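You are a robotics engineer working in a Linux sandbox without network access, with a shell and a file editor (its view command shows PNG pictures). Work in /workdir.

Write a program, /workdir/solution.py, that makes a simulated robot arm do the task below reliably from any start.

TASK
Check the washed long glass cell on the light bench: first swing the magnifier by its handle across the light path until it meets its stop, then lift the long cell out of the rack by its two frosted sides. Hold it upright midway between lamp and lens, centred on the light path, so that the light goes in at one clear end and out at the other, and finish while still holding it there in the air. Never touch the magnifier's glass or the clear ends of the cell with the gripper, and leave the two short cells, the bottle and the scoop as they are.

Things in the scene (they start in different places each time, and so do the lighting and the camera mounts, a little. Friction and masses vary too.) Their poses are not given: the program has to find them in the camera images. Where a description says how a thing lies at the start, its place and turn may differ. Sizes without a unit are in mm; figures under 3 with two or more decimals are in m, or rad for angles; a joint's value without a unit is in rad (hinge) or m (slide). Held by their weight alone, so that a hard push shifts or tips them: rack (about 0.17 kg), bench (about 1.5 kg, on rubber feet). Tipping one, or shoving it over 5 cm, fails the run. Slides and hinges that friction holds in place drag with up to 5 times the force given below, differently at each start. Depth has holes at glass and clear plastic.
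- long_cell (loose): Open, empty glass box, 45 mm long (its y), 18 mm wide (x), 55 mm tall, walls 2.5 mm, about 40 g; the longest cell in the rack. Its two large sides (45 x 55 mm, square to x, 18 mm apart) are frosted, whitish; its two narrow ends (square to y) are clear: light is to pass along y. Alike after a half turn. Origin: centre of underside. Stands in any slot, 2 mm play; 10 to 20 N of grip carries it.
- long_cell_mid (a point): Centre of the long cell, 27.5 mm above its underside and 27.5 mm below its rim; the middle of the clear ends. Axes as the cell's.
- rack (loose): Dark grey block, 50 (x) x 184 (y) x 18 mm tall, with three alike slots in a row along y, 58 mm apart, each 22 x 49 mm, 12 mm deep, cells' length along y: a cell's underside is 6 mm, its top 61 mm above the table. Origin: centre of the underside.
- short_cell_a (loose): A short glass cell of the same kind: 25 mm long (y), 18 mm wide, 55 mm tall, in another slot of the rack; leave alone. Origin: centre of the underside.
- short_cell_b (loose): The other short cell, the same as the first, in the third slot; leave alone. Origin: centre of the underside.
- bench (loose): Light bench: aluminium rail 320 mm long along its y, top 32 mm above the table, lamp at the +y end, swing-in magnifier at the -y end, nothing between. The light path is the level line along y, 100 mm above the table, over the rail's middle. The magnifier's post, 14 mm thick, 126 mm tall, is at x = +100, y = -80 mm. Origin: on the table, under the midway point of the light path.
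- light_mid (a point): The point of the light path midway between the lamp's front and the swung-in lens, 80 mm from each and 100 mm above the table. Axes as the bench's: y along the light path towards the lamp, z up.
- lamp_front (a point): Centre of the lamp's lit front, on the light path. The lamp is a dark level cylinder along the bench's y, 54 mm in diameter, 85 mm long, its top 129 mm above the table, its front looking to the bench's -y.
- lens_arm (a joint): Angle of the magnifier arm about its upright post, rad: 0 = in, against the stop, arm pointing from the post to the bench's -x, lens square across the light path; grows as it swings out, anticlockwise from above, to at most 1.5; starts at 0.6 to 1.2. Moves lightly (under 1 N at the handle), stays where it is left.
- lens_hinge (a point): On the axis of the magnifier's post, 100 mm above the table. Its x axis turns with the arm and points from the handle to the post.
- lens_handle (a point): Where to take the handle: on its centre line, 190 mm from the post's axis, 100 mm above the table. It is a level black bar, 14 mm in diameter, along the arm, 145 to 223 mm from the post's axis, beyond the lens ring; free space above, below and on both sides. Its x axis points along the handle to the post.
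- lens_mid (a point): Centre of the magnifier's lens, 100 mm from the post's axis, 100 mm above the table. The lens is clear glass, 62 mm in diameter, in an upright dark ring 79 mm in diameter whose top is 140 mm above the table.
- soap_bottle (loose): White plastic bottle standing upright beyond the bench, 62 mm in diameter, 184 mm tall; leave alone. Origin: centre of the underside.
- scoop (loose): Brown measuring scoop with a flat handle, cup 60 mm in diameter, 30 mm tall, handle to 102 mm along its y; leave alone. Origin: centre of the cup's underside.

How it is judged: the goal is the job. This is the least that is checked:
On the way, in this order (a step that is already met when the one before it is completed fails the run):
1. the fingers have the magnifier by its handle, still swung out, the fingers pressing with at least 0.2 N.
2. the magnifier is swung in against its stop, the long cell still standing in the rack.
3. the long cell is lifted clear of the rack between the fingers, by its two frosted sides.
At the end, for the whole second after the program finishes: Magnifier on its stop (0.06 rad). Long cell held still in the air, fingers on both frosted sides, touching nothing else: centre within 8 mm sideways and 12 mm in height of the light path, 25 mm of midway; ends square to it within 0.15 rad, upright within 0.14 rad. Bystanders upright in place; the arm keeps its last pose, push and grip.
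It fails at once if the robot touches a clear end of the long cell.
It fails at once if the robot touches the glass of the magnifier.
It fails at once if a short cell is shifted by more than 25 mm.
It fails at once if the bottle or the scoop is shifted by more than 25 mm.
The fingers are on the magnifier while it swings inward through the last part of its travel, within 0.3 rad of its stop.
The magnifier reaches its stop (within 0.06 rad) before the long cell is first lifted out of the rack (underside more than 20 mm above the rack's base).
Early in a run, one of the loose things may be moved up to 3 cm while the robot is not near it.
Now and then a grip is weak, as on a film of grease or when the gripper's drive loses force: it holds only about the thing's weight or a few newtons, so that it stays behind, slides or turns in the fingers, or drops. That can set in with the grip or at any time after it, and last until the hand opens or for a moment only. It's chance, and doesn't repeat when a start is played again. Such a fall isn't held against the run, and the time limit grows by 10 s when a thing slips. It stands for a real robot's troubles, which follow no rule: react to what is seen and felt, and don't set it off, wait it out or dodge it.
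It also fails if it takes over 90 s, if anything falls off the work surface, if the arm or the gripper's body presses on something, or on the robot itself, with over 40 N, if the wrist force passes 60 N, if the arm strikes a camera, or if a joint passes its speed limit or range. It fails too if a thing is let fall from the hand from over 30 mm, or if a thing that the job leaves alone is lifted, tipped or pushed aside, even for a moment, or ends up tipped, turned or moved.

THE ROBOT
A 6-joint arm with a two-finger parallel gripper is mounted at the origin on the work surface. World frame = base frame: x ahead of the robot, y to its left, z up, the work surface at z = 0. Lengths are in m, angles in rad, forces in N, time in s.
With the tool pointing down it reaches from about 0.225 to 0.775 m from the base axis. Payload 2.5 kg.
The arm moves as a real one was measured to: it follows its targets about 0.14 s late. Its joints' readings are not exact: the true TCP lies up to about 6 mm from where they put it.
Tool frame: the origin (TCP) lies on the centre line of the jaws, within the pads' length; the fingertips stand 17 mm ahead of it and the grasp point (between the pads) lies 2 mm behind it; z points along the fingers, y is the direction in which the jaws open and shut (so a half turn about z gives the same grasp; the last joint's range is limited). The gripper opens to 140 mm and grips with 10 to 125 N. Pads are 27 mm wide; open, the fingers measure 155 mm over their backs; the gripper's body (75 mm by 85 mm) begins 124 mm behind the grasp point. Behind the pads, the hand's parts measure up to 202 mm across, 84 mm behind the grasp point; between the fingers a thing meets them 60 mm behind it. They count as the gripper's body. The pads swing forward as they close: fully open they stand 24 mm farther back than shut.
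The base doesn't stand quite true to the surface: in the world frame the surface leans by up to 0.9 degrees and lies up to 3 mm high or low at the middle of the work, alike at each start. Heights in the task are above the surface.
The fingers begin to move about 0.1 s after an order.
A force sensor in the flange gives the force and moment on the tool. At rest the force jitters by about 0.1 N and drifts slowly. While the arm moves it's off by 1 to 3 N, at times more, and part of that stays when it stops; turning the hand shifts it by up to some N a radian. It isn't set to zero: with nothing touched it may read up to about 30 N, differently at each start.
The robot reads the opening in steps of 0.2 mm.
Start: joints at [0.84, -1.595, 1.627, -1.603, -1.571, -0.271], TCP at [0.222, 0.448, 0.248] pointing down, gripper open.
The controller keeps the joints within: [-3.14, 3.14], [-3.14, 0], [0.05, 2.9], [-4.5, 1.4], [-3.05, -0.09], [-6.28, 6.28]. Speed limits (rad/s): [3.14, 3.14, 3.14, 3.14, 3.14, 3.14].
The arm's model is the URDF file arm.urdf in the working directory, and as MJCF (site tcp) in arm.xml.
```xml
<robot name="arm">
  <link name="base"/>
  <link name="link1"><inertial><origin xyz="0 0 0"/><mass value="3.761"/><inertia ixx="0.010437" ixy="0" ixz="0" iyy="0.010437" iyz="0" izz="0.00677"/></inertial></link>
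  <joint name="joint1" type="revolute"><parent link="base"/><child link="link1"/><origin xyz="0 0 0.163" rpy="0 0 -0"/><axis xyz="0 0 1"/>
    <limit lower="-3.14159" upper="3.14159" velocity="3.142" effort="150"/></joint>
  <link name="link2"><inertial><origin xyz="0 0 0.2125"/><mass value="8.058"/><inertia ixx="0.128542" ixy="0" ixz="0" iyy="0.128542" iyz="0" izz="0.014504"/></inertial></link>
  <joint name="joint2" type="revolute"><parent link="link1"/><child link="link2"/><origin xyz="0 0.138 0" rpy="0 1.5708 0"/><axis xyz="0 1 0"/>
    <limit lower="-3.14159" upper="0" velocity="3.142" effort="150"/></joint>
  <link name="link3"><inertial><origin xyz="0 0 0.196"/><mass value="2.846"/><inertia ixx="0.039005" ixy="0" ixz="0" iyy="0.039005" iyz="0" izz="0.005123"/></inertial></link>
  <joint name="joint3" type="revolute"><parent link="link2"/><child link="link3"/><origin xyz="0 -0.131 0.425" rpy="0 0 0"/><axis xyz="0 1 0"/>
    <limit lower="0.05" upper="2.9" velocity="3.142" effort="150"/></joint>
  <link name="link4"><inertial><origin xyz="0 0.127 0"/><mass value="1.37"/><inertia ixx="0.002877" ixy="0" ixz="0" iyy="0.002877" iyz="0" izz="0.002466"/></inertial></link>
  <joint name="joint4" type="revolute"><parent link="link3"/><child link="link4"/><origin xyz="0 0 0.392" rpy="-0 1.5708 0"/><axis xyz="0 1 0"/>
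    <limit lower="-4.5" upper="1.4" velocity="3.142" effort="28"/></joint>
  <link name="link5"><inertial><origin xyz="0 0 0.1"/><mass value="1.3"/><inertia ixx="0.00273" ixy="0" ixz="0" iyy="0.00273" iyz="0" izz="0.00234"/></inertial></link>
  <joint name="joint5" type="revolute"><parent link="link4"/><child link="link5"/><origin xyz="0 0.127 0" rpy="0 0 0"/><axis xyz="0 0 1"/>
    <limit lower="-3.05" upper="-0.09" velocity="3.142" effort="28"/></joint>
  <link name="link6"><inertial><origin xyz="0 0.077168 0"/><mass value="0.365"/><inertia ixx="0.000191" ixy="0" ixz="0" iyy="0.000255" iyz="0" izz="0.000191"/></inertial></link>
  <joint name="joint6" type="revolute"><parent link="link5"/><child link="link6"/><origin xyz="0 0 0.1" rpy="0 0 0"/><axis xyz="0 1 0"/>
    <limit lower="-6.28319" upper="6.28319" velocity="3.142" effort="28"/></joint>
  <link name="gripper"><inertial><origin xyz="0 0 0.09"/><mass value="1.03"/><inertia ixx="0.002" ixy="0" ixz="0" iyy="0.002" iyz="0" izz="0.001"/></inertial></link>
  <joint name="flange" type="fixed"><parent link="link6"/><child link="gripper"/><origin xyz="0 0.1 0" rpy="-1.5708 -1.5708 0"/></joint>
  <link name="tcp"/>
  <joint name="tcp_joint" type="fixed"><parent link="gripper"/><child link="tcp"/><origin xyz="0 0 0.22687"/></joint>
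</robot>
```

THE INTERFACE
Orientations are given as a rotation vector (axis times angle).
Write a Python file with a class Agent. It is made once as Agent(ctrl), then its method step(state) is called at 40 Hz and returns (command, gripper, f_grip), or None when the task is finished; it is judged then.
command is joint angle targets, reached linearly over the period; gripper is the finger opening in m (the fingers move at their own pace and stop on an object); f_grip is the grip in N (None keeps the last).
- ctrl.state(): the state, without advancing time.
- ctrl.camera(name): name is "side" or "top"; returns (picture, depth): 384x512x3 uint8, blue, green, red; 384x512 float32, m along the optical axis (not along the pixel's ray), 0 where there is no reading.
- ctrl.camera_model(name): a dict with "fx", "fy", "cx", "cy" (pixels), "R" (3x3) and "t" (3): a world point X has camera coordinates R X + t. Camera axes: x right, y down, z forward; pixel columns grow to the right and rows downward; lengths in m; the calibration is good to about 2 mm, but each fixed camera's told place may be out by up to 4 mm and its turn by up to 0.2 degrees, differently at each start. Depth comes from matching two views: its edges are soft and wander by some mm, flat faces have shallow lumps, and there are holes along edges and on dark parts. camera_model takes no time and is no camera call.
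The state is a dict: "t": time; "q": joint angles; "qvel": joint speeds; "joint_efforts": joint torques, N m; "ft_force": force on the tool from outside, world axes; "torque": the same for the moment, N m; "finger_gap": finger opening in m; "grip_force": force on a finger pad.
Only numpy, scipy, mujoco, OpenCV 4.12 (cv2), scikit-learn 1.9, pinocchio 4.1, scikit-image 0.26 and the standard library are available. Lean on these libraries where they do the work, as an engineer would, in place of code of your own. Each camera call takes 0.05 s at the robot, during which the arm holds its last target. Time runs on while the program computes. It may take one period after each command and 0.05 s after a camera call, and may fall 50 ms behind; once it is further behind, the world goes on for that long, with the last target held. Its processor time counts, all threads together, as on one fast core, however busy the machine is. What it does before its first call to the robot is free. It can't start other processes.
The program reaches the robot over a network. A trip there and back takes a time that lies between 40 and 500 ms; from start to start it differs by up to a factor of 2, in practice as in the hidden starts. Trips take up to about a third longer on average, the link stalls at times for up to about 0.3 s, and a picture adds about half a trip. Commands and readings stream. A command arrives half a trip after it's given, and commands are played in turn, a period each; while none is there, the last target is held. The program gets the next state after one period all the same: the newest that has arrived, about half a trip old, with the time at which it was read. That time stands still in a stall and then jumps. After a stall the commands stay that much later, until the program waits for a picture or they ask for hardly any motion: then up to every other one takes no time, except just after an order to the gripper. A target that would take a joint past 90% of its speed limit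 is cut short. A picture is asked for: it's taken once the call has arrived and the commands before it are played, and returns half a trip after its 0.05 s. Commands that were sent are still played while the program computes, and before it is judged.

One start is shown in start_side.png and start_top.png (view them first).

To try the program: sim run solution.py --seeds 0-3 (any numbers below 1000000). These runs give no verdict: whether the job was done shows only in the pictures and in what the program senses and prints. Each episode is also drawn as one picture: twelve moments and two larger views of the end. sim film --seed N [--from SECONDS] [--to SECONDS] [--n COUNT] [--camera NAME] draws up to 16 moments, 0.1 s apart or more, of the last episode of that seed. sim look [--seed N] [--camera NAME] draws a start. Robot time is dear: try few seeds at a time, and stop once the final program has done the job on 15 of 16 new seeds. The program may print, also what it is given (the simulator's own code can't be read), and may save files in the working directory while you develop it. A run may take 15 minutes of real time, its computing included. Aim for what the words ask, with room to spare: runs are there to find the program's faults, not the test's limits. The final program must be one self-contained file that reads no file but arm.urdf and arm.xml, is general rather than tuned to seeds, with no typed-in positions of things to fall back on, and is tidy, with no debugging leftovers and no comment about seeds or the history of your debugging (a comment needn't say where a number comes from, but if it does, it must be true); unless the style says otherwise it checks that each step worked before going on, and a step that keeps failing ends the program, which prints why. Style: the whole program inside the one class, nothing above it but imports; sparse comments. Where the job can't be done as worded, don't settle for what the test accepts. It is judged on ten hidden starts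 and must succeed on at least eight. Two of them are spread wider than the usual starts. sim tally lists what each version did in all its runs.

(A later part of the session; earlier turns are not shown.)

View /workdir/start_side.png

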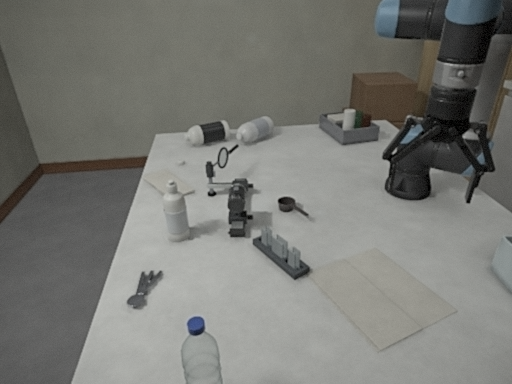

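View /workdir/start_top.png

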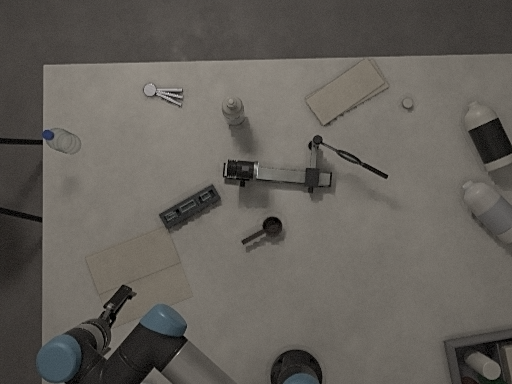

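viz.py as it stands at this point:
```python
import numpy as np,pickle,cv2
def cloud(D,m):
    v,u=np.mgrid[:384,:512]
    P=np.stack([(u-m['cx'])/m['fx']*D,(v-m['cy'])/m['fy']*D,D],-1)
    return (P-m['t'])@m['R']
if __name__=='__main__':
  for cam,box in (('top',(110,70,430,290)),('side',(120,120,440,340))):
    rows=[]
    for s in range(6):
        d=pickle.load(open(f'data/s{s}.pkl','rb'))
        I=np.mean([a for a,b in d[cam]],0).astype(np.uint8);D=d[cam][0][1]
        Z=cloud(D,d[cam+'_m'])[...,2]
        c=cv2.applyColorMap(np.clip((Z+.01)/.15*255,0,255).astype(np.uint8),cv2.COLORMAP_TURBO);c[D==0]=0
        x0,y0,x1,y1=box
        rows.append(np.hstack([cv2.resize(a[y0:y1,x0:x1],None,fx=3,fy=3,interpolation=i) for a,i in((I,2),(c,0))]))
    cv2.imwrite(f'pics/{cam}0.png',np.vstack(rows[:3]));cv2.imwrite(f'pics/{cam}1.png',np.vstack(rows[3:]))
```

```bash
cd /workdir; cat > cap2.py <<'E'
import numpy as np, pickle, mujoco
from scipy.spatial.transform import Rotation as Rot
class Agent:
    def __init__(s, ctrl):
        s.c=ctrl; s.m=mujoco.MjModel.from_xml_path('arm.xml'); s.d=mujoco.MjData(s.m); s.g=s.run(); s.gap=.14; s.log=[]
    def fk(s,q):
        s.d.qpos[:]=q; mujoco.mj_kinematics(s.m,s.d); mujoco.mj_comPos(s.m,s.d)
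        return s.d.site_xpos[0].copy(), s.d.site_xmat[0].reshape(3,3).copy()
    def ik(s,p,R,q):
        J=np.zeros((6,6))
        for i in range(5):
            a,B=s.fk(q); mujoco.mj_jacSite(s.m,s.d,J[:3],J[3:],0)
            q=q+np.linalg.solve(J,np.r_[p-a,Rot.from_matrix(R@B.T).as_rotvec()])
        return q
    def move(s,p,R,T):
        a,B=s.fk(s.q); w=Rot.from_matrix(R@B.T).as_rotvec(); n=int(T*40)
        for i in range(1,n+1):
            u=i/n; u=u**3*(10-15*u+6*u*u)
            s.q=s.ik(a+u*(np.array(p)-a),Rot.from_rotvec(u*w).as_matrix()@B,s.q); yield
        for i in range(16): yield
    def run(s):
        s.q=s.st['q'].copy(); print(s.fk(s.q)); out=[]
        def R(yaw,tilt=0):
            y=np.array([np.cos(yaw),np.sin(yaw),0]); z=np.array([0,0,-1.])
            return np.c_[np.cross(y,z),y,z]@Rot.from_rotvec([0,tilt,0]).as_matrix()
        y0=0 if s.fk(s.q)[1][0,1]>0 else np.pi
        sg=1 if y0==0 else -1
        for p,yaw,tilt,gap in [((.4,.3,.2),0,0,.04),((.4,.3,.12),0,0,.04),((.4,.3,.15),0,.5,.04),((.4,.3,.15),0,.5,.0),((.4,.3,.15),0,0,.14),((.36,0,.2),1.57,-.6,.04),((.36,-.2,.2),0,-.5,.04),((.36,-.2,.2),1.57,0,.04),((.36,-.2,.2),1.57,-.6,.04)]:
            s.gap=gap
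            yield from s.move(p,R(y0+yaw,sg*tilt),2.2)
            d={n:s.c.camera(n) for n in('top','side')}
            d.update({n+'_m':s.c.camera_model(n) for n in('top','side')}); yield
            d['st']=s.st; d['fk']=s.fk(s.st['q']); out.append(d); print(s.st['t'],s.st['finger_gap'],s.st['q']-s.q,s.st['ft_force'])
        pickle.dump((out,s.log),open('/workdir/data/hand.pkl','wb'))
    def step(s, st):
        s.st=st
        try: next(s.g)
        except StopIteration: return None
        s.log.append((st,s.q,s.gap))
        return s.q,s.gap,10
E
sim run cap2.py --seeds 0
cat > v2.py <<'E'
from viz import *
out,log=pickle.load(open('data/hand.pkl','rb'))
for cam in('top','side'):
  T=[]
  for d in out:
    m=d[cam+'_m'];I,D=d[cam];p,R=d['fk']
    pr=lambda X:(lambda c:np.array([c[0]/c[2]*m['fx']+m['cx'],c[1]/c[2]*m['fy']+m['cy']]))(m['R']@X+m['t'])
    u=pr(p-.03*R[:,2]).astype(int);S=5;h=32
    z=(m['R']@p+m['t'])[2]
    c=cv2.applyColorMap(np.clip((D-z+.1)/.2*255,0,255).astype(np.uint8),cv2.COLORMAP_TURBO);c[D==0]=0
    t=[cv2.resize(a[u[1]-h:u[1]+h,u[0]-h:u[0]+h],None,fx=S,fy=S,interpolation=i) for a,i in((I,2),(c,0))]
    for sx in(-1,1):
      for sy in(-1,1):
        w=(pr(p+R@[sx*.0135,sy*(d['st']['finger_gap']/2+.0075),.017])-u+h+.5)*S
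        cv2.circle(t[0],tuple(w.astype(int)),2,(0,0,255),-1)
    T.append(np.hstack(t))
  cv2.imwrite(f'pics/h{cam}.png',np.vstack([np.hstack(T[i:i+3]) for i in(0,3,6)]))
for s in range(6):
    d=pickle.load(open(f'data/s{s}.pkl','rb'))
    for cam in('top','side'):
        m=d[cam+'_m'];P=cloud(d[cam][0][1],m).reshape(-1,3);P=P[(abs(P[:,2])<.02)&(P[:,0]>.2)&(P[:,0]<.75)&(abs(P[:,1])<.45)]
        k=np.ones(len(P),bool);A=np.c_[P[:,:2]-[.5,0],np.ones(len(P))]
        for i in range(5):
            c=np.linalg.lstsq(A[k],P[k,2])[0];r=P[:,2]-A@c;k=abs(r)<2*r[k].std()+.001
        dd=d[cam][0][1]-d[cam][1][1]
        print(s,cam,c.round(4),r[k].std().round(4),np.median(abs(dd[150:250,200:300])),(-m['R'].T@m['t']).round(3))
E
python v2.py
```

View /workdir/pics/htop.png

View /workdir/pics/hside.png

```text
seed 0: ran (31.02 s)
  peaks (forces smoothed over 0.04 s; joint_speed as a share of its limit): {'wrist_N': 0.61, 'joint_speed': 0.74}
  printed:
    (array([0.22188251, 0.44808002, 0.24819272]), array([[ 4.43755135e-01,  8.96148079e-01,  3.57367865e-06],
           [ 8.96148079e-01, -4.43755135e-01, -6.81704321e-06],
           [-4.52324193e-06,  6.22764319e-06, -1.00000000e+00]]))
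    3.2 0.040068 [-4.34142116e-06  5.89035697e-06 -3.63989719e-07 -5.27488211e-06
     -5.00897014e-06  3.12170916e-07] [ -0.28123675   8.87355411 -15.05870428]
    6.4833 0.040068 [-4.34142116e-06  2.42669951e-06 -5.49328099e-06  3.31806662e-06
      6.99102986e-06  3.12170916e-07] [  0.08727444   8.79823286 -14.62563931]
    9.775 0.040068 [ 4.35703972e-06  3.01057367e-06 -2.09500555e-06 -2.35135730e-06
      2.37347536e-06  1.69497169e-06] [ -0.24225313   7.76358307 -10.34639526]
    13.0667 0.0 [ 4.35703972e-06  3.01057367e-06 -2.09500555e-06 -2.35135730e-06
      2.37347536e-06  1.69497169e-06] [  0.26569579   8.00815837 -10.50767019]
    16.3583 0.13992 [-4.34142116e-06 -5.20335104e-06  5.78601446e-06 -3.31178277e-07
     -5.00897014e-06  3.12170916e-07] [  0.31784948   8.76428463 -15.28458596]
    19.65 0.040068 [-6.41669064e-06  5.16053716e-06  6.94356741e-06 -3.86972556e-06
      7.51594340e-06 -3.60424216e-06] [ -4.03732697  -3.25873941 -20.15358535]
    22.9417 0.040068 [ 6.63063665e-06 -6.26479216e-06  3.80050080e-06 -3.10259226e-06
      6.84170805e-06 -3.70820103e-06] [  0.23736366   7.9563785  -19.18708834]
    26.2417 0.040068 [ 2.49696970e-07  4.97117847e-06  2.51015836e-07  1.18063064e-06
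     -1.21523618e-06 -3.09670988e-06] [ -6.77634907  -3.01875331 -14.44569199]
    29.525 0.040068 [-7.44046661e-06 -5.26333146e-07 -3.37354283e-06 -3.47400076e-06
      1.14587338e-06 -6.07199874e-06] [ -4.46394083  -2.78622058 -20.09910175]
seed 0 drawn, picture: /workdir/pics/film_7_0.png
1 run
0 top [ 0.0011  0.0147 -0.0021] 0.0033 0.0034176707 [0.462 0.056 1.507]
0 side [-0.0034  0.0156 -0.0025] 0.0016 0.0030496716 [0.637 1.076 0.634]
1 top [ 0.0002  0.018  -0.0017] 0.0034 0.0034922361 [0.447 0.065 1.53 ]
1 side [-0.0007  0.0126 -0.0032] 0.0018 0.0029816031 [0.637 1.09  0.649]
2 top [0.0048 0.0137 0.0018] 0.0034 0.0036103725 [0.456 0.083 1.533]
2 side [ 0.0051  0.0145 -0.0028] 0.0018 0.0030423403 [0.632 1.092 0.67 ]
3 top [-0.0002  0.0116  0.0012] 0.0033 0.0035772324 [0.47  0.066 1.535]
3 side [0.001  0.0092 0.0039] 0.0017 0.0032179356 [0.617 1.098 0.634]
4 top [ 0.0004  0.0136 -0.0033] 0.0034 0.0034110546 [0.447 0.052 1.534]
4 side [-0.0014  0.0154 -0.0011] 0.0017 0.0030611157 [0.653 1.063 0.663]
5 top [0.0011 0.0145 0.0012] 0.0034 0.0035002828 [0.456 0.078 1.522]
5 side [0.0019 0.0139 0.0006] 0.0018 0.0030920506 [0.621 1.087 0.653]
```

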